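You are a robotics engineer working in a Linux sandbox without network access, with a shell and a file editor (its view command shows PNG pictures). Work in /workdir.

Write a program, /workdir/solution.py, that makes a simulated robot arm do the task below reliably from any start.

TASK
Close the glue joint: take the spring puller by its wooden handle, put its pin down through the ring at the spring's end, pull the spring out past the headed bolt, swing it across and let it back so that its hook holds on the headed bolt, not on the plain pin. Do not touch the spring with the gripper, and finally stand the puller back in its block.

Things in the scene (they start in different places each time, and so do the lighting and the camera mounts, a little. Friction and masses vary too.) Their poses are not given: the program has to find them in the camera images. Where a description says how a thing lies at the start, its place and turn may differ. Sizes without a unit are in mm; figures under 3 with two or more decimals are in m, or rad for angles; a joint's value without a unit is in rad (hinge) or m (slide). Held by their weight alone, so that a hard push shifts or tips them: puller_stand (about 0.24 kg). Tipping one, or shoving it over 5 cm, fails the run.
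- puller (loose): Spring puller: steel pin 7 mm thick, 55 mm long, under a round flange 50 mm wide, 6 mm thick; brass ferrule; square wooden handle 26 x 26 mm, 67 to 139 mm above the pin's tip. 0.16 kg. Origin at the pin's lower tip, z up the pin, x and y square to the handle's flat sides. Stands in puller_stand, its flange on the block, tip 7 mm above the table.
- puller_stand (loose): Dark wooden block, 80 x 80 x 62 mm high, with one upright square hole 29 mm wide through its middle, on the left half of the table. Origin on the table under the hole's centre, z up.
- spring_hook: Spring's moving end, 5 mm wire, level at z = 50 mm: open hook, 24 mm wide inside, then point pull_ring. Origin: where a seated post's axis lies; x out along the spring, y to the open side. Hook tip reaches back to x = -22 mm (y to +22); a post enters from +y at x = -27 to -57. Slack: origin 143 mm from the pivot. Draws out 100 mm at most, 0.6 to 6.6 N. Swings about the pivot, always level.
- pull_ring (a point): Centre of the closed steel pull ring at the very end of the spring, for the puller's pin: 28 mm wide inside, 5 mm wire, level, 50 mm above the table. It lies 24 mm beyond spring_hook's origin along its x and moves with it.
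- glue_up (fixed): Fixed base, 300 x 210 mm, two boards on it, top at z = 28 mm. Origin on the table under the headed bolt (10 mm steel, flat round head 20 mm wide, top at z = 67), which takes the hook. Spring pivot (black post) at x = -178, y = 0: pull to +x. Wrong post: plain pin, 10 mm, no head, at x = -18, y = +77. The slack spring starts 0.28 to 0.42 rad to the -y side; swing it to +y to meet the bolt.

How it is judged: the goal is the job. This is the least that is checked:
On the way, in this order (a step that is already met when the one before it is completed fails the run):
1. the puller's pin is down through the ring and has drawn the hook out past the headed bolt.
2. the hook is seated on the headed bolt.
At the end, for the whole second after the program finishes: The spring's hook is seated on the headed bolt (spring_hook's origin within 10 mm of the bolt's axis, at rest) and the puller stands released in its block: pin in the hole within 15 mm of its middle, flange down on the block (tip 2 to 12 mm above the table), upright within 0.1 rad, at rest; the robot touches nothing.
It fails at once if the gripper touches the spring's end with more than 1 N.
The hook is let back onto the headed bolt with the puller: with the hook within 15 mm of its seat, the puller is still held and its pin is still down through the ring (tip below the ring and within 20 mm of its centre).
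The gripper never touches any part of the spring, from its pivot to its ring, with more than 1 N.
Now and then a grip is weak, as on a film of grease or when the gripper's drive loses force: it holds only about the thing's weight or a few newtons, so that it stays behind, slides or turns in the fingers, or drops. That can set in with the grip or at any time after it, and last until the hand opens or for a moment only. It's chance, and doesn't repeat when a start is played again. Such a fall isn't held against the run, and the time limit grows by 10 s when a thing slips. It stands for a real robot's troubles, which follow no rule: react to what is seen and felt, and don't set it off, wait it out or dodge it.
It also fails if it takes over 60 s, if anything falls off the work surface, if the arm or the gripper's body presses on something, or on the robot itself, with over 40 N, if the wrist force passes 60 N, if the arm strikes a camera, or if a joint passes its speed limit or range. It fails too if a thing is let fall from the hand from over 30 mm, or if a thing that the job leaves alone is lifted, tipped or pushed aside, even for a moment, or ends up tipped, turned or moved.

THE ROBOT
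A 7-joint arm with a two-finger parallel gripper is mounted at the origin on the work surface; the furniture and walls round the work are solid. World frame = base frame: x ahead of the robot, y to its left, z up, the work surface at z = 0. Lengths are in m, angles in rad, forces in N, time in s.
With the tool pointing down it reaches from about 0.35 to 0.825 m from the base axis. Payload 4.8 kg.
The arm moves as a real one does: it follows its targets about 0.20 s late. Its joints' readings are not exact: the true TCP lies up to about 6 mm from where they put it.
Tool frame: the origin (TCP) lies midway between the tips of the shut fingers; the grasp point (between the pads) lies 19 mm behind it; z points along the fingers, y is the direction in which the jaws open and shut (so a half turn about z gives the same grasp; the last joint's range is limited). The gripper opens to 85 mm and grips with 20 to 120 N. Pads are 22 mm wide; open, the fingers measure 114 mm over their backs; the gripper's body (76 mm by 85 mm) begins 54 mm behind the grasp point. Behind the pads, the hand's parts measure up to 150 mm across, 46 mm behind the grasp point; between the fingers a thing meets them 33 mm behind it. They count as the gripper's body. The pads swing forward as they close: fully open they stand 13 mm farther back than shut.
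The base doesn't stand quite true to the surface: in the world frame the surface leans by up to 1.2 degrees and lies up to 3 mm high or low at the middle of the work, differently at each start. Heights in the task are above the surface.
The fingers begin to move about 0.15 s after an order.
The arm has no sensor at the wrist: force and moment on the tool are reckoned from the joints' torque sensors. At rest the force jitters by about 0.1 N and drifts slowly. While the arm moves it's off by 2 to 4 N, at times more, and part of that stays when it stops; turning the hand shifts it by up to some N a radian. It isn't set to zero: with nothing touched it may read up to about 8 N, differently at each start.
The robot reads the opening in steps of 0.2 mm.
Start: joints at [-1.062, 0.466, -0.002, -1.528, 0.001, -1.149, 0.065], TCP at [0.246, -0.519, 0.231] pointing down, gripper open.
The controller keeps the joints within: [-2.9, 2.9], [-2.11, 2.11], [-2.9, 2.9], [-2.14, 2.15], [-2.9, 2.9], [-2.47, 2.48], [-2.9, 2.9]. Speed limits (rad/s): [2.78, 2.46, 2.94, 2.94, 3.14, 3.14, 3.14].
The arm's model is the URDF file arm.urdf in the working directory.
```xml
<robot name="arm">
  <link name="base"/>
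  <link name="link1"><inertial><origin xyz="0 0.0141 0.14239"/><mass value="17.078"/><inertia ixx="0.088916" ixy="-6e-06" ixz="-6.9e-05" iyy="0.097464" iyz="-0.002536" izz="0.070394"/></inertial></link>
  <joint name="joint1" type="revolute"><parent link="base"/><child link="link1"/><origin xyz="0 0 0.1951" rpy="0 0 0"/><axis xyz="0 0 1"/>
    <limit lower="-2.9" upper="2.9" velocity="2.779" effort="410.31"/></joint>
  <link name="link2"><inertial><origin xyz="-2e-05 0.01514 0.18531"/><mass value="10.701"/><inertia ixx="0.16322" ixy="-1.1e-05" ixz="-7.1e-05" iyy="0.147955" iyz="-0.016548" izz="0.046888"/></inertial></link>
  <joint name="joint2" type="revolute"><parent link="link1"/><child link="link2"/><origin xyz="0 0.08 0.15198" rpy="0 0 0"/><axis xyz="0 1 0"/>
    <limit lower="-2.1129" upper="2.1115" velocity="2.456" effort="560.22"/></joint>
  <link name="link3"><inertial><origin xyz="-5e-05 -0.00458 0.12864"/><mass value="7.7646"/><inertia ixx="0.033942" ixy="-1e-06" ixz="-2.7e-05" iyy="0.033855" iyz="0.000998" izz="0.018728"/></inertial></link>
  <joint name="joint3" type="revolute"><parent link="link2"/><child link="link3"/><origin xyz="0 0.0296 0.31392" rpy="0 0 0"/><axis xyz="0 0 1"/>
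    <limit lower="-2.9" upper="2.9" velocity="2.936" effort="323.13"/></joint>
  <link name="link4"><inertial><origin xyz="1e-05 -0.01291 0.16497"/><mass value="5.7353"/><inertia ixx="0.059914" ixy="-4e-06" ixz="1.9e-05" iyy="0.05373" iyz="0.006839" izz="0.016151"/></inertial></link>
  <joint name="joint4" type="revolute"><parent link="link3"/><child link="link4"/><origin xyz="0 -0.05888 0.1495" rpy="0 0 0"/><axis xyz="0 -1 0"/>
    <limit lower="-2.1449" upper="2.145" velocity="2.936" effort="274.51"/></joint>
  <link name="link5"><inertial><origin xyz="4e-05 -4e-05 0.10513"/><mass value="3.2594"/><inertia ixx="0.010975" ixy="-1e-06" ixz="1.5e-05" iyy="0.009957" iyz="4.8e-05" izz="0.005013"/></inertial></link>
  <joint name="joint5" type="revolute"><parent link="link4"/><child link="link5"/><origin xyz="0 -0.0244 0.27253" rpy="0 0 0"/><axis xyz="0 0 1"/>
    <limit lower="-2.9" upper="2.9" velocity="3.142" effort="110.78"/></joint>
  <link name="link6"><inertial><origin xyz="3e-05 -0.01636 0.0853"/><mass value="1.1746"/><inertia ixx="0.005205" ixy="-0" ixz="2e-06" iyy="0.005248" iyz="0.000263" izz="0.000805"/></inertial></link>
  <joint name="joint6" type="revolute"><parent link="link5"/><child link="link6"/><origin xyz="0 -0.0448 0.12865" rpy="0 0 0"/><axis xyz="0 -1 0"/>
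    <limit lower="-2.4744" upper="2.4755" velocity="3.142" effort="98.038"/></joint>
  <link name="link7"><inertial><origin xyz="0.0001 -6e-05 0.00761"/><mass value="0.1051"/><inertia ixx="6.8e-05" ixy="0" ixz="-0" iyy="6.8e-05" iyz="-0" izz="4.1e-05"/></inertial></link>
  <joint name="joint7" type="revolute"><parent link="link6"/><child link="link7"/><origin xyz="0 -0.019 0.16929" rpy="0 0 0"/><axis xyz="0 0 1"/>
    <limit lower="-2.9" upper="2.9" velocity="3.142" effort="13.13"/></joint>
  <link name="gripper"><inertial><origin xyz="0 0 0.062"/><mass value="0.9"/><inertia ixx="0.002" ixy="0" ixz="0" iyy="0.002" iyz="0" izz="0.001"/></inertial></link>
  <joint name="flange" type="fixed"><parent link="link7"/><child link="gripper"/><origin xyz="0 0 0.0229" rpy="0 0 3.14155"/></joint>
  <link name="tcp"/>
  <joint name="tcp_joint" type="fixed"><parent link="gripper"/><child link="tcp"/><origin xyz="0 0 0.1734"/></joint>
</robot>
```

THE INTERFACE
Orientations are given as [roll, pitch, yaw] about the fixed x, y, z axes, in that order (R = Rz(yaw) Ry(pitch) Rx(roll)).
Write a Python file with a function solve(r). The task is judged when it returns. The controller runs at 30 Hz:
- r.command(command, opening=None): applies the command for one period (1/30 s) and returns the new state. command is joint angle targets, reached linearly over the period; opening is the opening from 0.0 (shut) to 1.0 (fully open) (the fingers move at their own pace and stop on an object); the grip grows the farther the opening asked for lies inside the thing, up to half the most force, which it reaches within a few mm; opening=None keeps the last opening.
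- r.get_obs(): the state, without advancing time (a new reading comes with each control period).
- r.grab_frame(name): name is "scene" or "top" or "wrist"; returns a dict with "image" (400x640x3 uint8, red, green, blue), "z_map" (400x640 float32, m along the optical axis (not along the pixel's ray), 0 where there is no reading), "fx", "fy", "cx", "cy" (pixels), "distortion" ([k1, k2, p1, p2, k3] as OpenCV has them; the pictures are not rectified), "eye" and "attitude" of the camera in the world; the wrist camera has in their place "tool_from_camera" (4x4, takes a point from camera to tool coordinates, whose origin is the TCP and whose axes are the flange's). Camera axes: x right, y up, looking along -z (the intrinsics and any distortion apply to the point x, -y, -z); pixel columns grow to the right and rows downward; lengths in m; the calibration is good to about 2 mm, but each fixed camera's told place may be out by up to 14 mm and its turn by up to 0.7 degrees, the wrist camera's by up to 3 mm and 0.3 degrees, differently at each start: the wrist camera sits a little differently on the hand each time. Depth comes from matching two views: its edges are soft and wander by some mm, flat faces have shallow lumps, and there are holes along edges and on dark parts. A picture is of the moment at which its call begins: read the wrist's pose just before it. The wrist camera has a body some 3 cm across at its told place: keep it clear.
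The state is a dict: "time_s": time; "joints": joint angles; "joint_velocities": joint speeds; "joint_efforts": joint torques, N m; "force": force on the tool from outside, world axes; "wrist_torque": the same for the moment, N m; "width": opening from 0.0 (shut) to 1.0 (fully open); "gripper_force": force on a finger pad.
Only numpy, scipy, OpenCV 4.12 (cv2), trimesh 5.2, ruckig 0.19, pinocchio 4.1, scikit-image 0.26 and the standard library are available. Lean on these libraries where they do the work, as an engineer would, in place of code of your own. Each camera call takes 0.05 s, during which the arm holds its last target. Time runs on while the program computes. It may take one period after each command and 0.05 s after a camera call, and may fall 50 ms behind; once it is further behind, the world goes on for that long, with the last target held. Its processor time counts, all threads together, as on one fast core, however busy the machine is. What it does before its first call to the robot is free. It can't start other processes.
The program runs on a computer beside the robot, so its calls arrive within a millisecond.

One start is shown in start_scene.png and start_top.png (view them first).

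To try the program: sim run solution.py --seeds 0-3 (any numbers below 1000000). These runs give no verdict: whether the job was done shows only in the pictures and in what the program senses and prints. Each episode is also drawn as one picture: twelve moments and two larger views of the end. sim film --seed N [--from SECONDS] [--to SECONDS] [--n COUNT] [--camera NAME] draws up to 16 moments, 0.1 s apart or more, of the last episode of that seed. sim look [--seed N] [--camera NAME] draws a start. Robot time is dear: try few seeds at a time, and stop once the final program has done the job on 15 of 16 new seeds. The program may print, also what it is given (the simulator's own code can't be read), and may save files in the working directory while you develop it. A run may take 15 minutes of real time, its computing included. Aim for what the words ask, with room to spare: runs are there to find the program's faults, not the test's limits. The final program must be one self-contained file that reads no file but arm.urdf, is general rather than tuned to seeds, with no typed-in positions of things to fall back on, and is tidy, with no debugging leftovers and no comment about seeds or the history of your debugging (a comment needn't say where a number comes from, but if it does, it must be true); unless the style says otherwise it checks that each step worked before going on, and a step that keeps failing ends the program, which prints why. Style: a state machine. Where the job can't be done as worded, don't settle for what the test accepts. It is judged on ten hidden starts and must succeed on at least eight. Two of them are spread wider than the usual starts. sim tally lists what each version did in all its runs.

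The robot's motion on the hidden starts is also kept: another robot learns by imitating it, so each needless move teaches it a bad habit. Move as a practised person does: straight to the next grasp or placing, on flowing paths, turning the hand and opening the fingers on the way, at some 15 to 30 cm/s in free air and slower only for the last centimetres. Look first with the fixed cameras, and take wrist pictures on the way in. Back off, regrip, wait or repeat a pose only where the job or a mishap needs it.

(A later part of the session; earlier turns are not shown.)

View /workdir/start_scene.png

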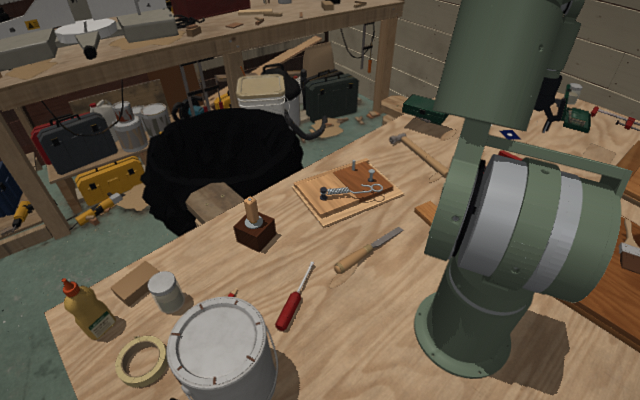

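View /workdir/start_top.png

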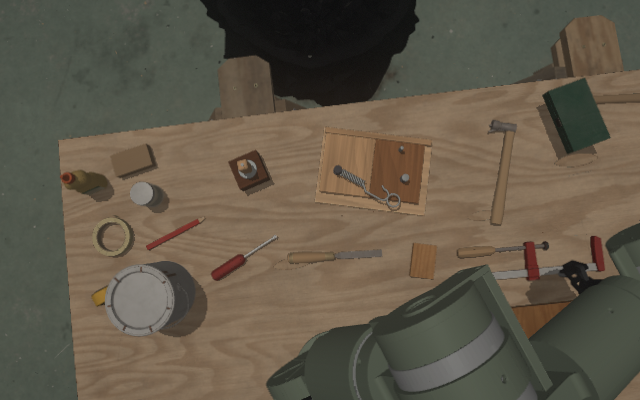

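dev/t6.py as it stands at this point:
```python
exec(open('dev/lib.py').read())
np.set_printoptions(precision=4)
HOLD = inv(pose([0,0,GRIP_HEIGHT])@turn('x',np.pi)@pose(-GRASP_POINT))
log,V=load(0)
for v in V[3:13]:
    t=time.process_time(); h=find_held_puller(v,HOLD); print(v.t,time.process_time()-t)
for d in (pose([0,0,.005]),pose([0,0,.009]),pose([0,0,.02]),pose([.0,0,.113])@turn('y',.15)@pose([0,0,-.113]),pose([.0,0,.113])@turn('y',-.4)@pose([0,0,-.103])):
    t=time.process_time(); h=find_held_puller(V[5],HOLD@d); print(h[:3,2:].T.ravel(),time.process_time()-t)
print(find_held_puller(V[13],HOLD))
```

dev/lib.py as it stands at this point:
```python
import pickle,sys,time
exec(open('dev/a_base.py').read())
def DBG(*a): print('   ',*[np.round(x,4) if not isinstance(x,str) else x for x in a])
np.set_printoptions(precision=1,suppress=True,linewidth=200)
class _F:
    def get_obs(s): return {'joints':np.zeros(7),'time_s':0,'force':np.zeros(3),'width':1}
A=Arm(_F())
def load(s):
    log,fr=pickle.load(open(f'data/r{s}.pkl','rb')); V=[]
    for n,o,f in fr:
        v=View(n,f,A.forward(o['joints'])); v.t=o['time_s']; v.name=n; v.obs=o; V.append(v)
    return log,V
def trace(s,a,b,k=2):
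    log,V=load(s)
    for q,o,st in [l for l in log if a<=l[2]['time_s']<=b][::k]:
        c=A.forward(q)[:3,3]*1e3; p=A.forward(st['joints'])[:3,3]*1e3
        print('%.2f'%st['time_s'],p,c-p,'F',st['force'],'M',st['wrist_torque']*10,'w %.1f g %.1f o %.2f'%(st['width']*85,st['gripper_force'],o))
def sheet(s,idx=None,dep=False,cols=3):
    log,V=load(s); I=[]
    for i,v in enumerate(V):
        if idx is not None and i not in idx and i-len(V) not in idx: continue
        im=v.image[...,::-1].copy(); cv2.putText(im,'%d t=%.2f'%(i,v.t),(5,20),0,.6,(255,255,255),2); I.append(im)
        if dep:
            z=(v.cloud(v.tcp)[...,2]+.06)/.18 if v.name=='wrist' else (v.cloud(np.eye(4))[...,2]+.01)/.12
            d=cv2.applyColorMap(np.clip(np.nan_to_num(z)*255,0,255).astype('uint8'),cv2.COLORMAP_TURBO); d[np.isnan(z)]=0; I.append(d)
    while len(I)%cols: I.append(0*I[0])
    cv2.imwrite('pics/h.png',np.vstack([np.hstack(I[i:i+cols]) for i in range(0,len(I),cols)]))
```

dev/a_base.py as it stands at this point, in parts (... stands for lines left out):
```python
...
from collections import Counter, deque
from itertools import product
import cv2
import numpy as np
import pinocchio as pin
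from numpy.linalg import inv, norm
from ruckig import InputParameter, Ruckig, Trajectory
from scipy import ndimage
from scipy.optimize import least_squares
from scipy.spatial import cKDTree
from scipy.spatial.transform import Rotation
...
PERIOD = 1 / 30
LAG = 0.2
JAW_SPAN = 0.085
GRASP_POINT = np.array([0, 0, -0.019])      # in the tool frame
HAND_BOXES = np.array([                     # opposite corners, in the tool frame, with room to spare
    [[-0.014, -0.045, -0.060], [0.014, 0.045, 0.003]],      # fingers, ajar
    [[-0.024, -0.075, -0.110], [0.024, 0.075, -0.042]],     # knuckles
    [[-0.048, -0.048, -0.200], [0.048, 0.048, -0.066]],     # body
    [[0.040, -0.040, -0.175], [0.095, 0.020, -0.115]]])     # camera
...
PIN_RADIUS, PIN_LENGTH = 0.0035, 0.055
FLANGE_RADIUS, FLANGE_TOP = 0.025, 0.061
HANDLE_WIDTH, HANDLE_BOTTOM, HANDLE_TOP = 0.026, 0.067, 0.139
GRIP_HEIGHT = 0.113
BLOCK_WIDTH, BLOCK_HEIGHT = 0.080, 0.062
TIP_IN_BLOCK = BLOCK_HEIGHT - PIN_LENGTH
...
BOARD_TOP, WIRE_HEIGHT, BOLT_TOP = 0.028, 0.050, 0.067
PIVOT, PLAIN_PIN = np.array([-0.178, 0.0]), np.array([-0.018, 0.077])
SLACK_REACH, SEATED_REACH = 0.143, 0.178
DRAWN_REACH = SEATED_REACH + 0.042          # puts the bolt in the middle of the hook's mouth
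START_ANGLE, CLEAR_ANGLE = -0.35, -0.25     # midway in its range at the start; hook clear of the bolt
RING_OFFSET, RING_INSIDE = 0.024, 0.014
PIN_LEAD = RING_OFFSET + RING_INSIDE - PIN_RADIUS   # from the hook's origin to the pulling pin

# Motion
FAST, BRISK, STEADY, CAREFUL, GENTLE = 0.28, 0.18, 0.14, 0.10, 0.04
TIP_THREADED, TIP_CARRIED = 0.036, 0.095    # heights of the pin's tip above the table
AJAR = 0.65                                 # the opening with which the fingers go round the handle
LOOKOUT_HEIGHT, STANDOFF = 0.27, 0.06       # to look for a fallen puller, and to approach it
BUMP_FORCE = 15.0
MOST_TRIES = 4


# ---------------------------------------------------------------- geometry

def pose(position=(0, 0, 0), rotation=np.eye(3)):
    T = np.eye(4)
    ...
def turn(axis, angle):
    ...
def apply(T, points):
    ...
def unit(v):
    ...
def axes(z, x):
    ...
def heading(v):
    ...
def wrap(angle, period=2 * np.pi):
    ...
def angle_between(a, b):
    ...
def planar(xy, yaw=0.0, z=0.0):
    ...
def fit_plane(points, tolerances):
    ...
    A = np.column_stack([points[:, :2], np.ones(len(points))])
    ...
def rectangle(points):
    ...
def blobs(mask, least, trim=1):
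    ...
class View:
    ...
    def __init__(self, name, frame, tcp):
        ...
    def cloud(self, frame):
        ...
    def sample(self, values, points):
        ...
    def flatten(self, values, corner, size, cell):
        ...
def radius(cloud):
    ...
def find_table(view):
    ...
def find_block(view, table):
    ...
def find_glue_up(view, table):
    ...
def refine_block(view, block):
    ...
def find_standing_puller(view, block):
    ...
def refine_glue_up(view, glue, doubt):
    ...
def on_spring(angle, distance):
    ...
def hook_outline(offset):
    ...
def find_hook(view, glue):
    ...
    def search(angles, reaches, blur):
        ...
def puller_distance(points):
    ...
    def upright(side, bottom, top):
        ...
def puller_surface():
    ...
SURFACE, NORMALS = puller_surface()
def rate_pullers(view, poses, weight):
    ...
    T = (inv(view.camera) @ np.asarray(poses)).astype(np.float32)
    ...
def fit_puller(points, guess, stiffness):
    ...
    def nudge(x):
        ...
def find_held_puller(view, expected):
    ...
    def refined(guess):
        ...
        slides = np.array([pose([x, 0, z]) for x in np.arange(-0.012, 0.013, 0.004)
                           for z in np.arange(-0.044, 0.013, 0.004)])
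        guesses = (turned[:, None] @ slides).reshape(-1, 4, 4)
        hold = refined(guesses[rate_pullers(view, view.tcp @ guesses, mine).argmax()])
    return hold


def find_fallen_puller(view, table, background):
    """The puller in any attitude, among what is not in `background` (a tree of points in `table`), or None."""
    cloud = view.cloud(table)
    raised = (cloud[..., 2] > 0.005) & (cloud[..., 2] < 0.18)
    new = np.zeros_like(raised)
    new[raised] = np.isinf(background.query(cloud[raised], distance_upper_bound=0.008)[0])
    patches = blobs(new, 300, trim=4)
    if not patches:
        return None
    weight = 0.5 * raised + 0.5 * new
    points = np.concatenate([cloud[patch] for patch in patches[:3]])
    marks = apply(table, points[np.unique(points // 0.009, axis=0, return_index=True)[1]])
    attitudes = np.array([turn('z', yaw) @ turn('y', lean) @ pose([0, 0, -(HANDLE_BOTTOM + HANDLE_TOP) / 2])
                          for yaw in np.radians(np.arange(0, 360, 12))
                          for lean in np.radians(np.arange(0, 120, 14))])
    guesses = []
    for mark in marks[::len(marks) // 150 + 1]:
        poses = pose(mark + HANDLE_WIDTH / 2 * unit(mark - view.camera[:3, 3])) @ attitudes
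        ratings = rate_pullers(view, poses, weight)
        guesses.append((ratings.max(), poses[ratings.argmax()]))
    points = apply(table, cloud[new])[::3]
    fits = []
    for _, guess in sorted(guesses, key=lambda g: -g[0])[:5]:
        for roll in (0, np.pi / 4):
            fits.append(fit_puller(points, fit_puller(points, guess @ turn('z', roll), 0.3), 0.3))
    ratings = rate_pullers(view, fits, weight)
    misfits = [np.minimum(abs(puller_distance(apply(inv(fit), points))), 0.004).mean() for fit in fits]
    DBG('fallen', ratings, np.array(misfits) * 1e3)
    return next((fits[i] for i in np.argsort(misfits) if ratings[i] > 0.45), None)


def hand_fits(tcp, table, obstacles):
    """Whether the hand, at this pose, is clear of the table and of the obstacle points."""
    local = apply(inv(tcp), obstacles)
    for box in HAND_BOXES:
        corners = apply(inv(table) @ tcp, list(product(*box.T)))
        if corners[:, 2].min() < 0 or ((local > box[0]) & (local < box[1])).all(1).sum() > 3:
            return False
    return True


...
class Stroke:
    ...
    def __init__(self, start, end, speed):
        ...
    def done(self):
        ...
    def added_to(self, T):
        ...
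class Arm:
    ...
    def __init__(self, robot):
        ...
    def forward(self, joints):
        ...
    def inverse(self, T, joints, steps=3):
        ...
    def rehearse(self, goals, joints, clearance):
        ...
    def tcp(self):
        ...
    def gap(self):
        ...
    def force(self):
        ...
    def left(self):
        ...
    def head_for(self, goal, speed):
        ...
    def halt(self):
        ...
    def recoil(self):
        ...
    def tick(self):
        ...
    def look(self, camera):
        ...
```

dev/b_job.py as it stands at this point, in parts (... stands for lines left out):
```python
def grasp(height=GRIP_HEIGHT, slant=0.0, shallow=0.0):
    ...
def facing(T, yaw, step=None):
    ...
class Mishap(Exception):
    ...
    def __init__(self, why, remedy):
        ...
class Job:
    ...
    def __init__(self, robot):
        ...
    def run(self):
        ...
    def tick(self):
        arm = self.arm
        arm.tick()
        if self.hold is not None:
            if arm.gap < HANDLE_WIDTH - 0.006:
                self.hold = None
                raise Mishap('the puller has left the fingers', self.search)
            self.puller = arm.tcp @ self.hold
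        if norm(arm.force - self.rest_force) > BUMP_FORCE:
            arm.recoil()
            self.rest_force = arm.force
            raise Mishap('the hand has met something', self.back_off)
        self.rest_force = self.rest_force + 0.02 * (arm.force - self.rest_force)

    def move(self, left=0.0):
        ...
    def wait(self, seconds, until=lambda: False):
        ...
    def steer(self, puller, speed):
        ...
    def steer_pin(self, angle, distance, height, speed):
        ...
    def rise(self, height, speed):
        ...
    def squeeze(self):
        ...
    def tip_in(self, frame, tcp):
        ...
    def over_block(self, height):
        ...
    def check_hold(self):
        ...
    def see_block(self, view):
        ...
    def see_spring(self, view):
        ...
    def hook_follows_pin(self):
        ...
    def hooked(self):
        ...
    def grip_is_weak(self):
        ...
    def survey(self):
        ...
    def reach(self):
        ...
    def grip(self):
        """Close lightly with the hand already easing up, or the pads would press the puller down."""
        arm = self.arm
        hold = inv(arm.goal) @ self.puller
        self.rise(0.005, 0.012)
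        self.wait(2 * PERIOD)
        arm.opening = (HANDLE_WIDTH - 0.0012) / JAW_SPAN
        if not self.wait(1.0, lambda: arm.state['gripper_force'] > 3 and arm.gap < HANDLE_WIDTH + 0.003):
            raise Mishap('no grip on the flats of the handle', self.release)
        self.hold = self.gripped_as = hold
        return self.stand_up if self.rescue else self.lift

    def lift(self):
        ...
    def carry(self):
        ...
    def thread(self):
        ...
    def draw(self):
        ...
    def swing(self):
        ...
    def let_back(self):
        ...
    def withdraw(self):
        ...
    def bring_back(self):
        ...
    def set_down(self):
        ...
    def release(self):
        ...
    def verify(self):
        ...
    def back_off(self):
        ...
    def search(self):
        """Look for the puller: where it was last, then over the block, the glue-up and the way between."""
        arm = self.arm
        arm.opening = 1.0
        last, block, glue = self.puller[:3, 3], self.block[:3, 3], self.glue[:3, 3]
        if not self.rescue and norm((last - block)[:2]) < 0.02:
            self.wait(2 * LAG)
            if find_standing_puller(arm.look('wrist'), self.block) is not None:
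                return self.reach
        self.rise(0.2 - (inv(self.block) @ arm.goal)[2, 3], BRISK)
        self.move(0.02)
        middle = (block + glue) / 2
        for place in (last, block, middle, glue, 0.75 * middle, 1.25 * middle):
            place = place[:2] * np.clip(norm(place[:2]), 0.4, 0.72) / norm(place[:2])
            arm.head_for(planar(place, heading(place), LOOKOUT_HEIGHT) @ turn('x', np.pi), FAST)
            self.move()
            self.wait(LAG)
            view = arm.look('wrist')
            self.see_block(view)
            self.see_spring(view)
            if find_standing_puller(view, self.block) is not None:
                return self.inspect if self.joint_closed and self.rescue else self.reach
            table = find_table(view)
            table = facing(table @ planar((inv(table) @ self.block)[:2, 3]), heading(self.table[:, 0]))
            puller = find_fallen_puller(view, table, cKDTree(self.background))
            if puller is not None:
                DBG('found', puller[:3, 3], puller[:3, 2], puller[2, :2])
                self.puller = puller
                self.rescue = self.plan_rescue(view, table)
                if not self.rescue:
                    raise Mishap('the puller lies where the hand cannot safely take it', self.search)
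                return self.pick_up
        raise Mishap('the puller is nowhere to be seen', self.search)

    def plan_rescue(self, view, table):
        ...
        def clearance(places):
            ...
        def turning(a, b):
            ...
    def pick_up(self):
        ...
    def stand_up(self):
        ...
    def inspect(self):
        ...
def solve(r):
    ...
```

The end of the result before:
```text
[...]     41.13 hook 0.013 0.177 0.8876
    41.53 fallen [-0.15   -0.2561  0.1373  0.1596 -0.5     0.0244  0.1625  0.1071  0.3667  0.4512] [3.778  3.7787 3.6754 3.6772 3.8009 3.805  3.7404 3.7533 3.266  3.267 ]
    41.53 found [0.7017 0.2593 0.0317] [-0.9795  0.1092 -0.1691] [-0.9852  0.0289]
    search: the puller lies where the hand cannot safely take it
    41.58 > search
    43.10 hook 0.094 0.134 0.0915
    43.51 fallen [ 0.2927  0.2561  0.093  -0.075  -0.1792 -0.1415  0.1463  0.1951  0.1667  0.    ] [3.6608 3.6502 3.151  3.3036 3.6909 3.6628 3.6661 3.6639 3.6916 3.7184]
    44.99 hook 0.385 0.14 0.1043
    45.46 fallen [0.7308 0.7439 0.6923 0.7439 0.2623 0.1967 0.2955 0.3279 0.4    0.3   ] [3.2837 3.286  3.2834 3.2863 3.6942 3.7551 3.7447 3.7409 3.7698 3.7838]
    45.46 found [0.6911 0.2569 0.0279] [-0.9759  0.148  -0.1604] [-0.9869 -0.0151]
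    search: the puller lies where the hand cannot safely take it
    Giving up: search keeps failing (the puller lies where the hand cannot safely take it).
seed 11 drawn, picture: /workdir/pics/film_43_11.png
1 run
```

```bash
cd /workdir; python -c "
exec(open('dev/lib.py').read()); trace(11,4.3,5.1,1)
log,V=load(11); print([(i,v.t) for i,v in enumerate(V)]); sheet(11,[i for i,v in enumerate(V) if 16<v.t<32])"
```

View /workdir/pics/h.png

View /workdir/pics/film_43_11.png

```text
4.32 [497.7 335.8  98.1] [ 0.4 -0.3 -5.4] F [-0.8 -0.5 -2.1] M [ 0.3  0.7 -0.4] w 55.2 g 0.0 o 0.65
4.35 [497.3 335.2  95.7] [ 0.7  0.2 -3. ] F [-0.3 -0.2 -2. ] M [0.3 0.8 0. ] w 55.2 g 0.0 o 0.65
4.38 [497.3 334.8  94.1] [ 0.8  0.6 -1.1] F [-0.2 -1.3 -1.4] M [ 0.4  0.6 -0.6] w 55.2 g 0.0 o 0.65
4.42 [497.4 334.6  93.1] [0.6 0.8 0.2] F [ 0.1 -0.2 -1.2] M [ 0.3  0.4 -0.1] w 55.2 g 0.0 o 0.29
4.45 [497.6 334.4  92.7] [0.4 1.  1. ] F [ 0.2  0.2 -1.1] M [0.3 0.5 0.1] w 55.2 g 0.0 o 0.29
4.48 [497.9 334.2  92.8] [0.2 1.3 1.4] F [ 0.4  0.4 -0.3] M [0.  0.1 0.2] w 55.2 g 0.0 o 0.29
4.52 [497.7 334.   92.7] [0.3 1.4 1.8] F [ 0.4  0.7 -0.8] M [-0.   0.5  0.4] w 55.2 g 0.0 o 0.29
4.55 [497.4 334.   92.7] [0.7 1.4 2.2] F [ 1.   0.6 -0.8] M [0.2 0.7 0.4] w 53.8 g 0.0 o 0.29
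4.58 [497.  334.   92.7] [1.1 1.4 2.7] F [ 0.7  0.2 -0.9] M [0.2 0.7 0.2] w 49.3 g 0.0 o 0.29
4.62 [496.7 334.   92.6] [1.4 1.4 3.1] F [ 0.1  0.3 -0.6] M [0.1 0.4 0.1] w 44.5 g 0.0 o 0.29
4.65 [496.4 333.9  92.6] [1.7 1.5 3.5] F [ 1.   0.5 -0.6] M [0.1 0.5 0.5] w 39.6 g 0.0 o 0.29
4.68 [496.1 333.8  92.6] [1.9 1.6 4. ] F [ 0.9  0.2 -0.8] M [0.3 0.7 0.3] w 34.6 g 0.0 o 0.29
4.72 [495.9 333.8  92.6] [2.1 1.6 4.4] F [ 3.   1.4 -0.3] M [ 1.1 -0.4  0.5] w 29.6 g 0.0 o 0.29
4.75 [495.7 333.7  92.6] [2.4 1.7 4.8] F [ 1.6  1.5 14.6] M [ 5.  -1.8  0.4] w 25.8 g 18.6 o 0.29
4.78 [495.6 333.8  92.7] [ 1.4  0.2 -0. ] F [2.6 0.4 3.8] M [ 0.2 -2.1  0.5] w 25.6 g 34.3 o 0.29
4.82 [495.7 333.9  92.9] [ 1.3  0.1 -0.2] F [ 1.5  1.3 -2.8] M [0.3 0.9 0.8] w 25.6 g 34.4 o 0.29
4.85 [496.  334.2  93.2] [ 1.  -0.2 -0.5] F [ 1.5  1.  -2.2] M [0.1 0.7 0.7] w 25.6 g 34.4 o 0.29
4.88 [496.3 334.4  93.5] [ 0.7 -0.4 -0.8] F [ 1.7  1.5 -2.1] M [0.2 0.8 1. ] w 25.6 g 34.4 o 0.29
4.92 [496.6 334.4  93.7] [ 0.4 -0.4 -1.1] F [ 0.9  1.5 -2.3] M [0.  0.7 0.9] w 25.6 g 34.4 o 0.29
4.95 [496.8 334.3  93.9] [ 0.2 -0.3 -1.3] F [ 1.   1.3 -2.9] M [0.2 1.1 0.8] w 25.6 g 34.4 o 0.29
4.98 [497.  334.2  94.1] [-0.  -0.2 -1.5] F [ 0.8  1.1 -2.8] M [0.2 1.  0.8] w 25.6 g 34.4 o 0.29
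5.02 [497.1 334.1  94.3] [-0.1 -0.1 -1.6] F [ 0.4  1.  -3. ] M [0.1 0.9 0.6] w 25.6 g 34.4 o 0.29
5.05 [497.2 334.   94.4] [-0.2 -0.  -1.8] F [ 0.7  1.2 -3. ] M [0.1 1.  0.7] w 25.6 g 34.4 o 0.29
5.08 [497.3 334.1  94.6] [-0.3 -0.1 -1.9] F [ 0.2  1.  -2.7] M [0.1 0.8 0.5] w 25.6 g 34.4 o 0.29
[(0, 0.0), (1, 3.0167), (2, 3.4333), (3, 6.2167), (4, 6.3), (5, 6.3833), (6, 8.2), (7, 9.5167), (8, 10.4333), (9, 11.45), (10, 12.5333), (11, 13.55), (12, 14.1), (13, 16.4167), (14, 19.0667), (15, 23.4833), (16, 24.1333), (17, 24.55), (18, 24.9333), (19, 28.7167), (20, 29.675), (21, 31.6167), (22, 33.5167), (23, 35.375), (24, 37.3083), (25, 39.1583), (26, 41.0833), (27, 43.05), (28, 44.9417), (29, 45.4583), (30, 45.5083), (31, 45.5583)]
```

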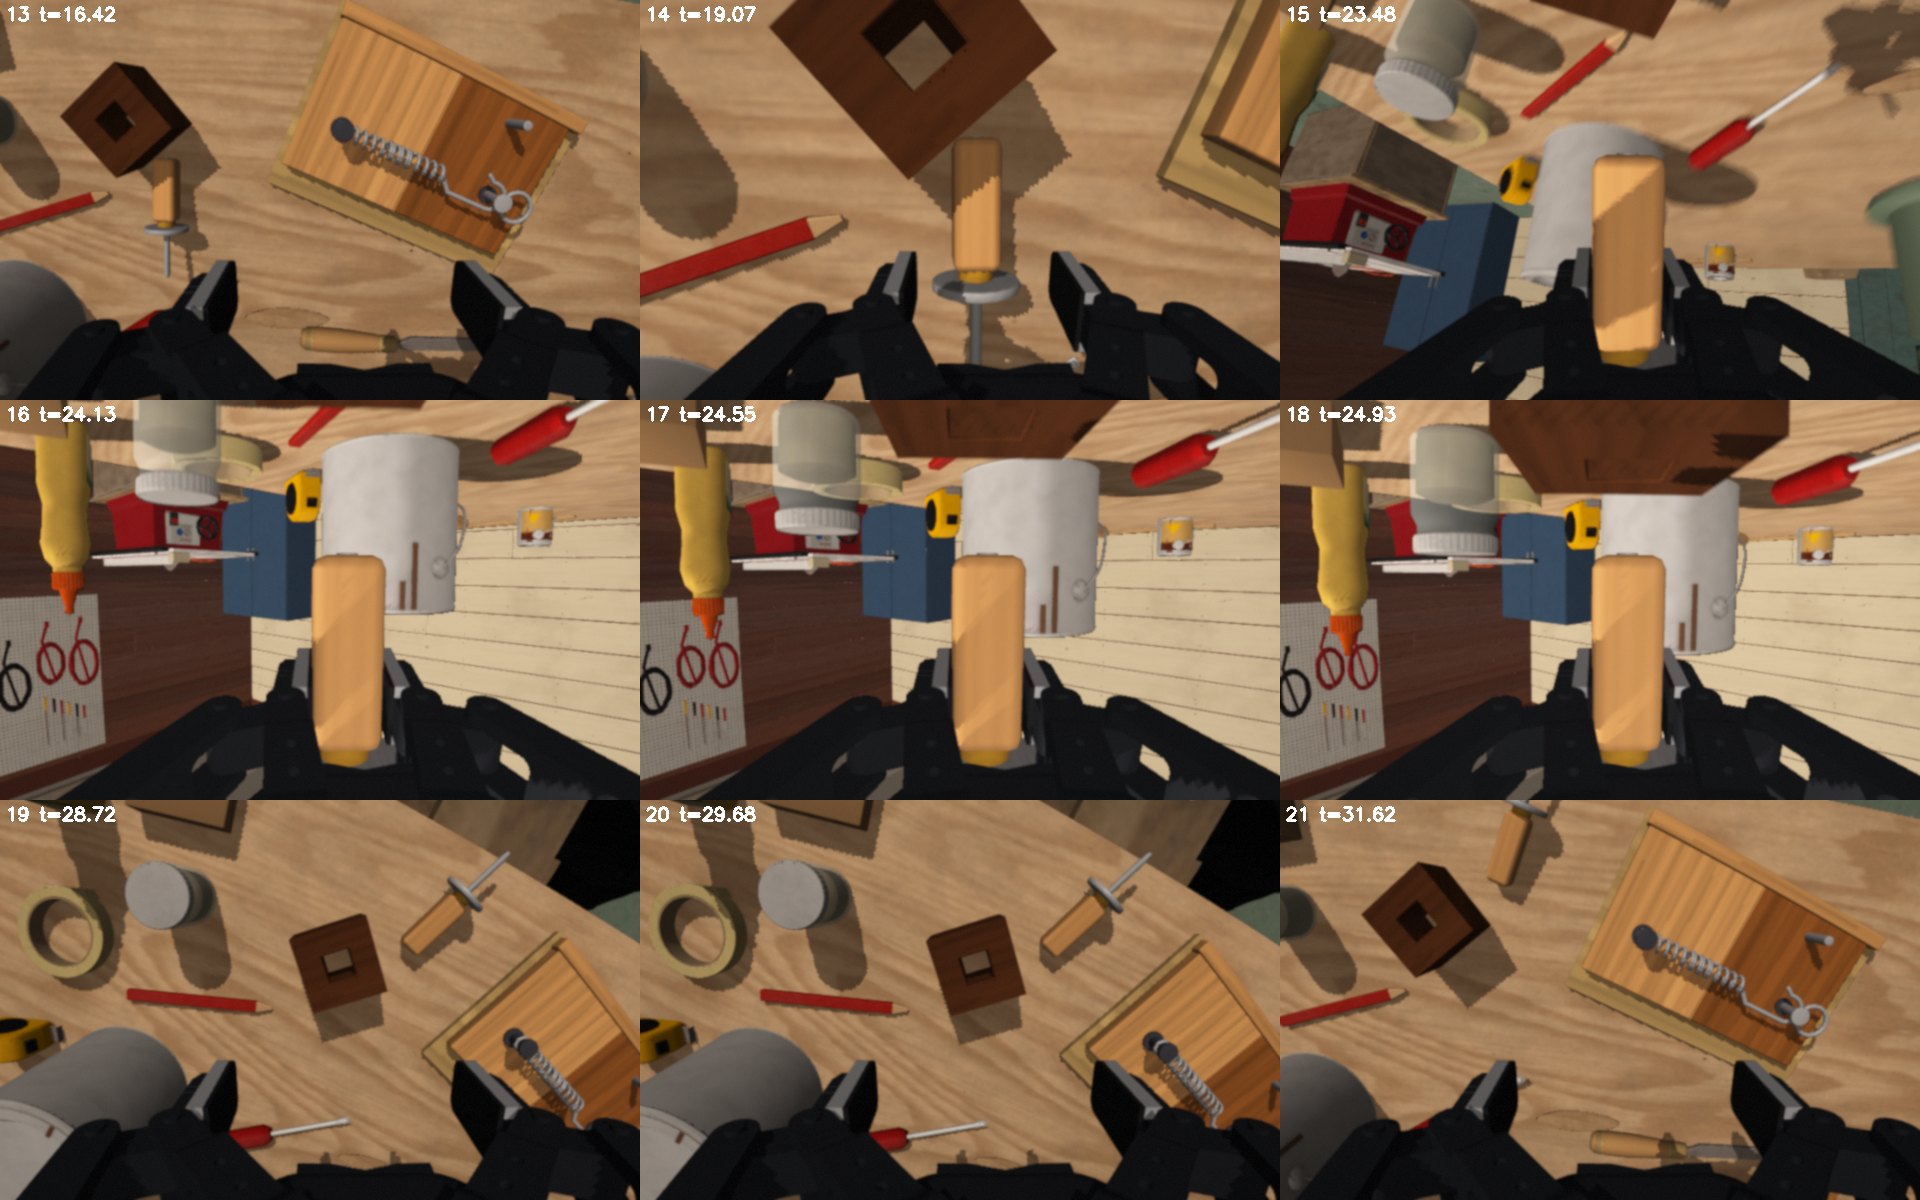

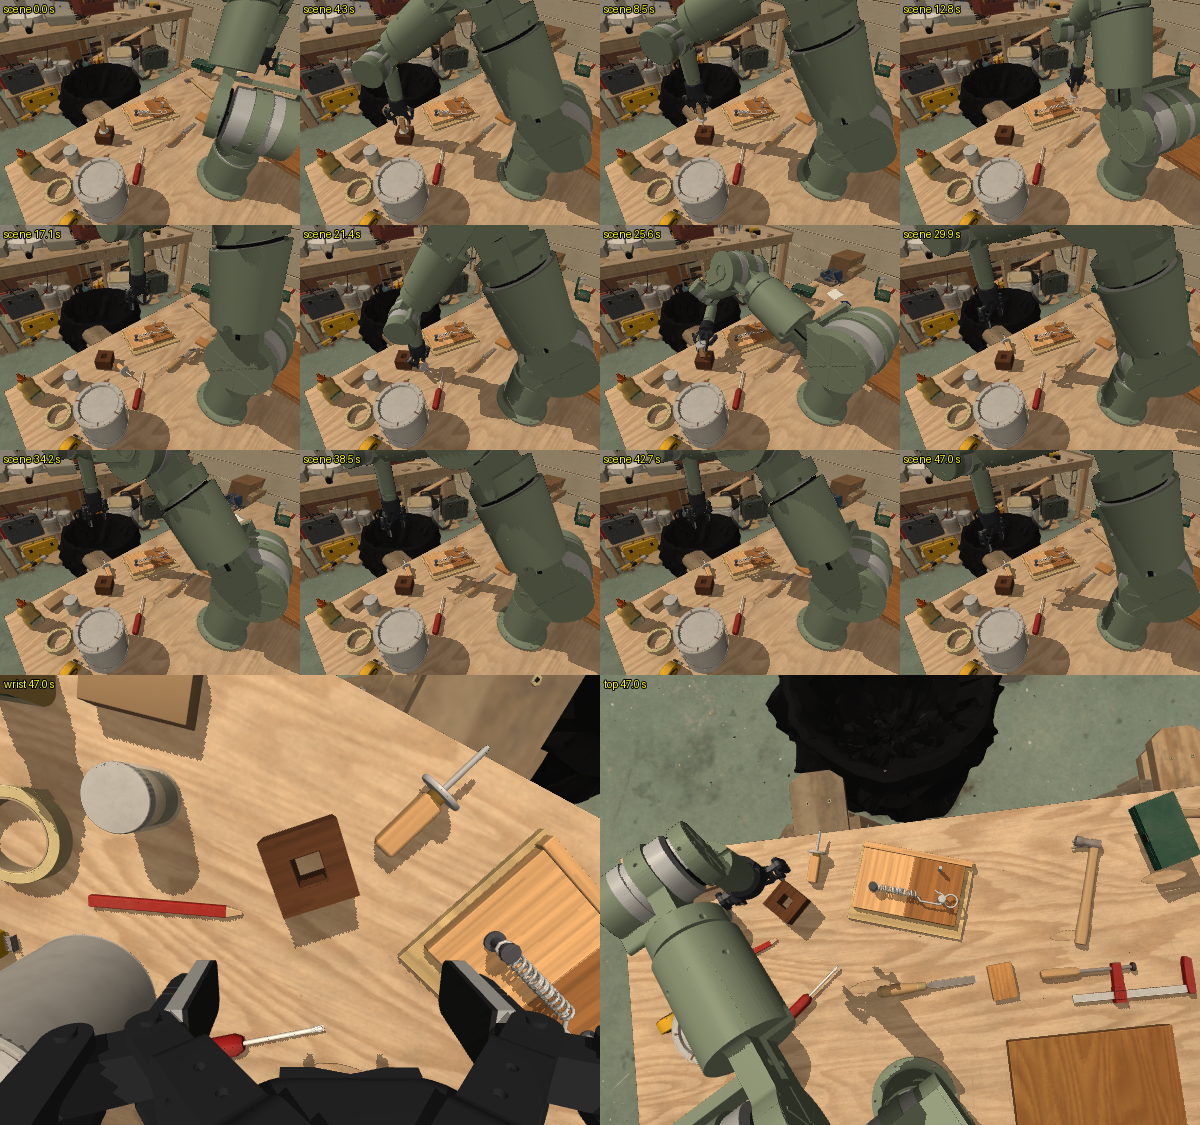

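```bash
cd /workdir; cp data/r11.pkl data/rA.pkl; cp data/r10.pkl data/rB.pkl; python - <<'E'
def rep(s,a,b):
    assert s.count(a)==1,(a,s.count(a)); return s.replace(a,b)
s=open('dev/a_base.py').read()
a=s.index("def find_fallen_puller"); b=s.index("def hand_fits")
s=s[:a]+'''def standing_out(points, background):
    """Which of the points lie higher than all of the background near them."""
    nearest = cKDTree(background[:, :2]).query(points[:, :2], k=12)[1]
    return points[:, 2] > background[nearest, 2].max(1) + 0.003


def find_fallen_puller(view, table, background):
    """The puller in any attitude, among what stands out of `background` (points in `table`), or None."""
    cloud = view.cloud(table)
    raised = (cloud[..., 2] > 0.005) & (cloud[..., 2] < 0.18)
    new = np.zeros_like(raised)
    new[raised] = standing_out(cloud[raised], background)
    patches = blobs(new, 250, trim=4)
    if not patches:
        return None
    weight = 0.4 * raised + 0.6 * new
    points = np.concatenate([cloud[patch] for patch in patches[:4]])
    marks = apply(table, points[np.unique(points // 0.009, axis=0, return_index=True)[1]])
    middle = pose([0, 0, (HANDLE_BOTTOM + HANDLE_TOP) / 2])
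    attitudes = np.array([turn('z', yaw) @ turn('y', lean) @ inv(middle)
                          for yaw in np.radians(np.arange(0, 360, 12))
                          for lean in np.radians(np.arange(0, 120, 14))])
    # The handle alone also matches when slid along, rolled or turned end for end.
    variants = np.array([middle @ pose([0, 0, slide]) @ turn('z', roll) @ turn('y', flip) @ inv(middle)
                         for slide in np.arange(-0.04, 0.041, 0.002)
                         for roll in (0, np.pi / 4) for flip in (0, np.pi)])

    def best_of(poses):
        ratings = rate_pullers(view, poses, weight)
        return ratings.max(), poses[ratings.argmax()]

    guesses = [best_of(pose(mark + HANDLE_WIDTH / 2 * unit(mark - view.camera[:3, 3])) @ attitudes)
               for mark in marks[::len(marks) // 200 + 1]]
    points = apply(table, cloud[new])[::2]
    fits = []
    for _, guess in sorted(guesses, key=lambda g: -g[0])[:8]:
        _, guess = best_of(fit_puller(points, guess, 0.3) @ variants)
        fits.append(fit_puller(points, guess, 0.3))
    rating, puller = best_of(fits)
    DBG('fallen', rate_pullers(view, fits, weight), rate_pullers(view, puller @ variants[1::2], weight).max())
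    return puller if rating > 0.55 else None


'''+s[b:]
open('dev/a_base.py','w').write(s)
s=open('dev/b_job.py').read()
s=rep(s,"cKDTree(self.background))","self.background)")
s=rep(s,"self.rise(0.005, 0.012)","self.rise(0.0055, GENTLE)")
s=rep(s,"""        if norm(arm.force - self.rest_force) > BUMP_FORCE:""","""        closing = arm.opening == LIGHT_GRIP
        if norm(arm.force - self.rest_force) > (2 if closing else 1) * BUMP_FORCE:""")
s=rep(s,"(HANDLE_WIDTH - 0.0012) / JAW_SPAN","LIGHT_GRIP")
open('dev/b_job.py','w').write(s)
s=open('dev/a_base.py').read()
s=rep(s,"LOOKOUT_HEIGHT, STANDOFF =","LIGHT_GRIP = (HANDLE_WIDTH - 0.0012) / JAW_SPAN\nLOOKOUT_HEIGHT, STANDOFF =").replace("BUMP_FORCE = 15.0","BUMP_FORCE = 16.0")
open('dev/a_base.py','w').write(s)
E
cat > dev/t7.py <<'E'
exec(open('dev/lib.py').read()); exec(open('dev/b_job.py').read())
np.set_printoptions(precision=3)
for s in sys.argv[1:]:
  log,V=load(s); J=Job(_F()); J.arm.look=lambda c:V[0]; J.survey(); J.see_block(V[1]); J.see_block(V[2])
  for i,v in enumerate(V):
    if v.name=='wrist' and v.tcp[2,3]>.255:
      J.see_block(v); table=find_table(v); table=facing(table @ planar((inv(table) @ J.block)[:2, 3]), heading(J.table[:, 0]))
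      t=time.process_time(); p=find_fallen_puller(v,table,J.background); print(s,i,None if p is None else (p[:3,3],p[:3,2],p[2,:2]),time.process_time()-t)
      if p is not None:
        J.puller=p; J.arm.joints=np.array(v.obs['joints']); J.arm.goal=v.tcp; t=time.process_time(); print('   plan',bool(J.plan_rescue(v,table)),time.process_time()-t)
E
export OMP_NUM_THREADS=1 OPENBLAS_NUM_THREADS=1; python dev/t7.py A B; python -c "
exec(open('dev/lib.py').read())
log,V=load('A')
for v in (V[1],V[7],V[13]):
  c=v.cloud(v.tcp).reshape(-1,3); c=c[(c[:,2]<.01)&(abs(c[:,1])>.018)]; print(v.obs['width']*85)
  for z in np.arange(0,-.09,-.01):
    k=c[(c[:,2]<z)&(c[:,2]>z-.01)]
    if len(k)>20: print(round(z*1e3),np.percentile(k[:,1],[.5,99.5])*1e3,np.percentile(k[:,0],[99])*1e3)
"
```

```text
    fallen [ 0.717  0.008 -0.078  0.244 -0.132  0.35   0.125  0.195] 0.5805
A 13 (array([0.329, 0.273, 0.023]), array([ 0.977,  0.177, -0.122]), array([0.992, 0.02 ])) 0.6620871050000001
   plan False 0.06184714300000005
    fallen [ 0.761 -0.083  0.781  0.769 -0.257  0.4    0.75   0.4  ] 0.45
A 19 (array([0.691, 0.258, 0.028]), array([-0.978,  0.14 , -0.155]), array([0.988, 0.014])) 0.721679218
   plan False 0.06028030299999987
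    fallen [1.    0.704 0.731 1.    0.4   0.808 0.741 0.021] 0.3478
A 20 (array([0.692, 0.258, 0.028]), array([-0.978,  0.136, -0.156]), array([-0.987,  0.043])) 0.6803935619999999
   plan False 0.05371854099999984
    fallen [ 0.693  0.204  0.272  0.298  0.294 -0.053  0.197  0.223] 0.4244
A 21 (array([0.691, 0.257, 0.029]), array([-0.976,  0.143, -0.164]), array([-0.986,  0.034])) 0.7264903189999998
   plan False 0.05451868099999979
    fallen [ 0.811  0.171  0.171  0.15  -0.17   0.214  0.2    0.195] 0.093
A 22 (array([0.691, 0.256, 0.026]), array([-0.979,  0.139, -0.147]), array([ 0.989, -0.009])) 0.63014649
   plan False 0.05082573899999954
    fallen [1.    1.    0.4   0.35  0.4   0.769 0.25  0.174] 0.3478
A 23 (array([0.691, 0.257, 0.028]), array([-0.976,  0.149, -0.159]), array([-0.987,  0.03 ])) 0.6972657369999995
   plan False 0.061003662999999264
    fallen [0.914 0.886 0.2   0.214 0.195 0.225 0.093 0.244] 0.093
A 24 (array([0.691, 0.256, 0.027]), array([-0.977,  0.144, -0.159]), array([-0.986, -0.038])) 0.6417775649999999
   plan False 0.047582077999999584
    fallen [0.87  0.88  0.957 0.3   0.4   0.4   0.154 0.023] 0.3652
A 25 (array([0.692, 0.257, 0.028]), array([-0.976,  0.155, -0.153]), array([ 0.987, -0.037])) 0.7356214540000003
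   plan False 0.06137545400000022
    fallen [0.253 0.262 0.325 0.336 0.287 0.336 0.309 0.276] 0.3082
A 26 None 0.7122894640000004
    fallen [ 0.954 -0.058  0.143  0.195  0.954 -0.034  0.05   0.098] 0.093
A 27 (array([0.69 , 0.256, 0.026]), array([-0.979,  0.138, -0.152]), array([-0.988,  0.012])) 0.5918719379999997
   plan False 0.04868624900000107
    fallen [ 1.     0.692  0.87   0.364  0.3    0.35   0.278 -0.155] 0.3478
A 28 (array([0.691, 0.258, 0.027]), array([-0.978,  0.145, -0.148]), array([-0.989,  0.023])) 0.67561377
   plan False 0.05833810200000045
    fallen [0.84  0.741 0.767 0.35  0.4   0.143 0.259 0.364] 0.4091
A 31 (array([0.692, 0.258, 0.028]), array([-0.978,  0.137, -0.155]), array([-0.988,  0.016])) 0.6789628109999999
   plan False 0.05988751300000139
    fallen [0.849 0.873 0.849 0.849 0.244 0.293 0.15  0.024] 0.2264
B 4 (array([0.315, 0.075, 0.033]), array([ 0.558, -0.815, -0.156]), array([-0.987, -0.039])) 0.6028630219999993
   plan False 0.05665728199999975
    fallen [0.76  0.2   0.225 0.184 0.125 0.293 0.241 0.195] 0.2385
B 5 (array([0.316, 0.076, 0.033]), array([ 0.535, -0.83 , -0.161]), array([-0.986, -0.031])) 0.6605787039999989
55.18032786885245
0 [-67.3 109.6] [9.1]
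-10 [-68.   96.1] [10.]
-20 [-70.2  83.2] [10.]
-30 [-71.6  87.3] [10.2]
-40 [-76.6  78.4] [12.4]
-50 [-61.4  64.1] [12.1]
-60 [-65.5  65.3] [15.8]
-70 [-66.7  62.5] [16.3]
-80 [-64.8  58.4] [16.4]
25.416393442622947
0 [-125.5  100.7] [9.4]
-10 [-79.5  76.2] [9.5]
-20 [-76.1  80.7] [10.]
-30 [-85.3  93.2] [11.1]
-40 [-79.8  72.2] [12.4]
-50 [-54.5  52.7] [12.]
-60 [-64.3  63. ] [15.9]
-70 [-62.4  59.1] [16.2]
-80 [-62.6  58.2] [16.4]
84.94426229508196
0 [-85.3 100.3] [6.]
-10 [-91.7  93.4] [9.9]
-20 [-92.6  96.5] [10.1]
-30 [-85.4  88.4] [10.2]
-40 [-93.4  84. ] [10.]
-50 [-83.5  80.9] [12.4]
-60 [-73.2  72.6] [12.5]
-70 [-73.4  66.6] [16.3]
-80 [-71.2  60. ] [16.6]
Traceback (most recent call last):
numpy._core._exceptions._UFuncOutputCastingError: Cannot cast ufunc 'multiply' output from dtype('float64') to dtype('bool') with casting rule 'same_kind'

During handling of the above exception, another exception occurred:

Traceback (most recent call last):
  File "/workdir/dev/t7.py", line 10, in <module>
    J.puller=p; J.arm.joints=np.array(v.obs['joints']); J.arm.goal=v.tcp; t=time.process_time(); print('   plan',bool(J.plan_rescue(v,table)),time.process_time()-t)
                                                                                                                      ~~~~~~~~~~~~~^^^^^^^^^
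  File "<string>", line 425, in plan_rescue
  File "<string>", line 3, in DBG
numpy._core._exceptions._UFuncOutputCastingError: Cannot cast ufunc 'multiply' output from dtype('float64') to dtype('bool') with casting rule 'same_kind'
```

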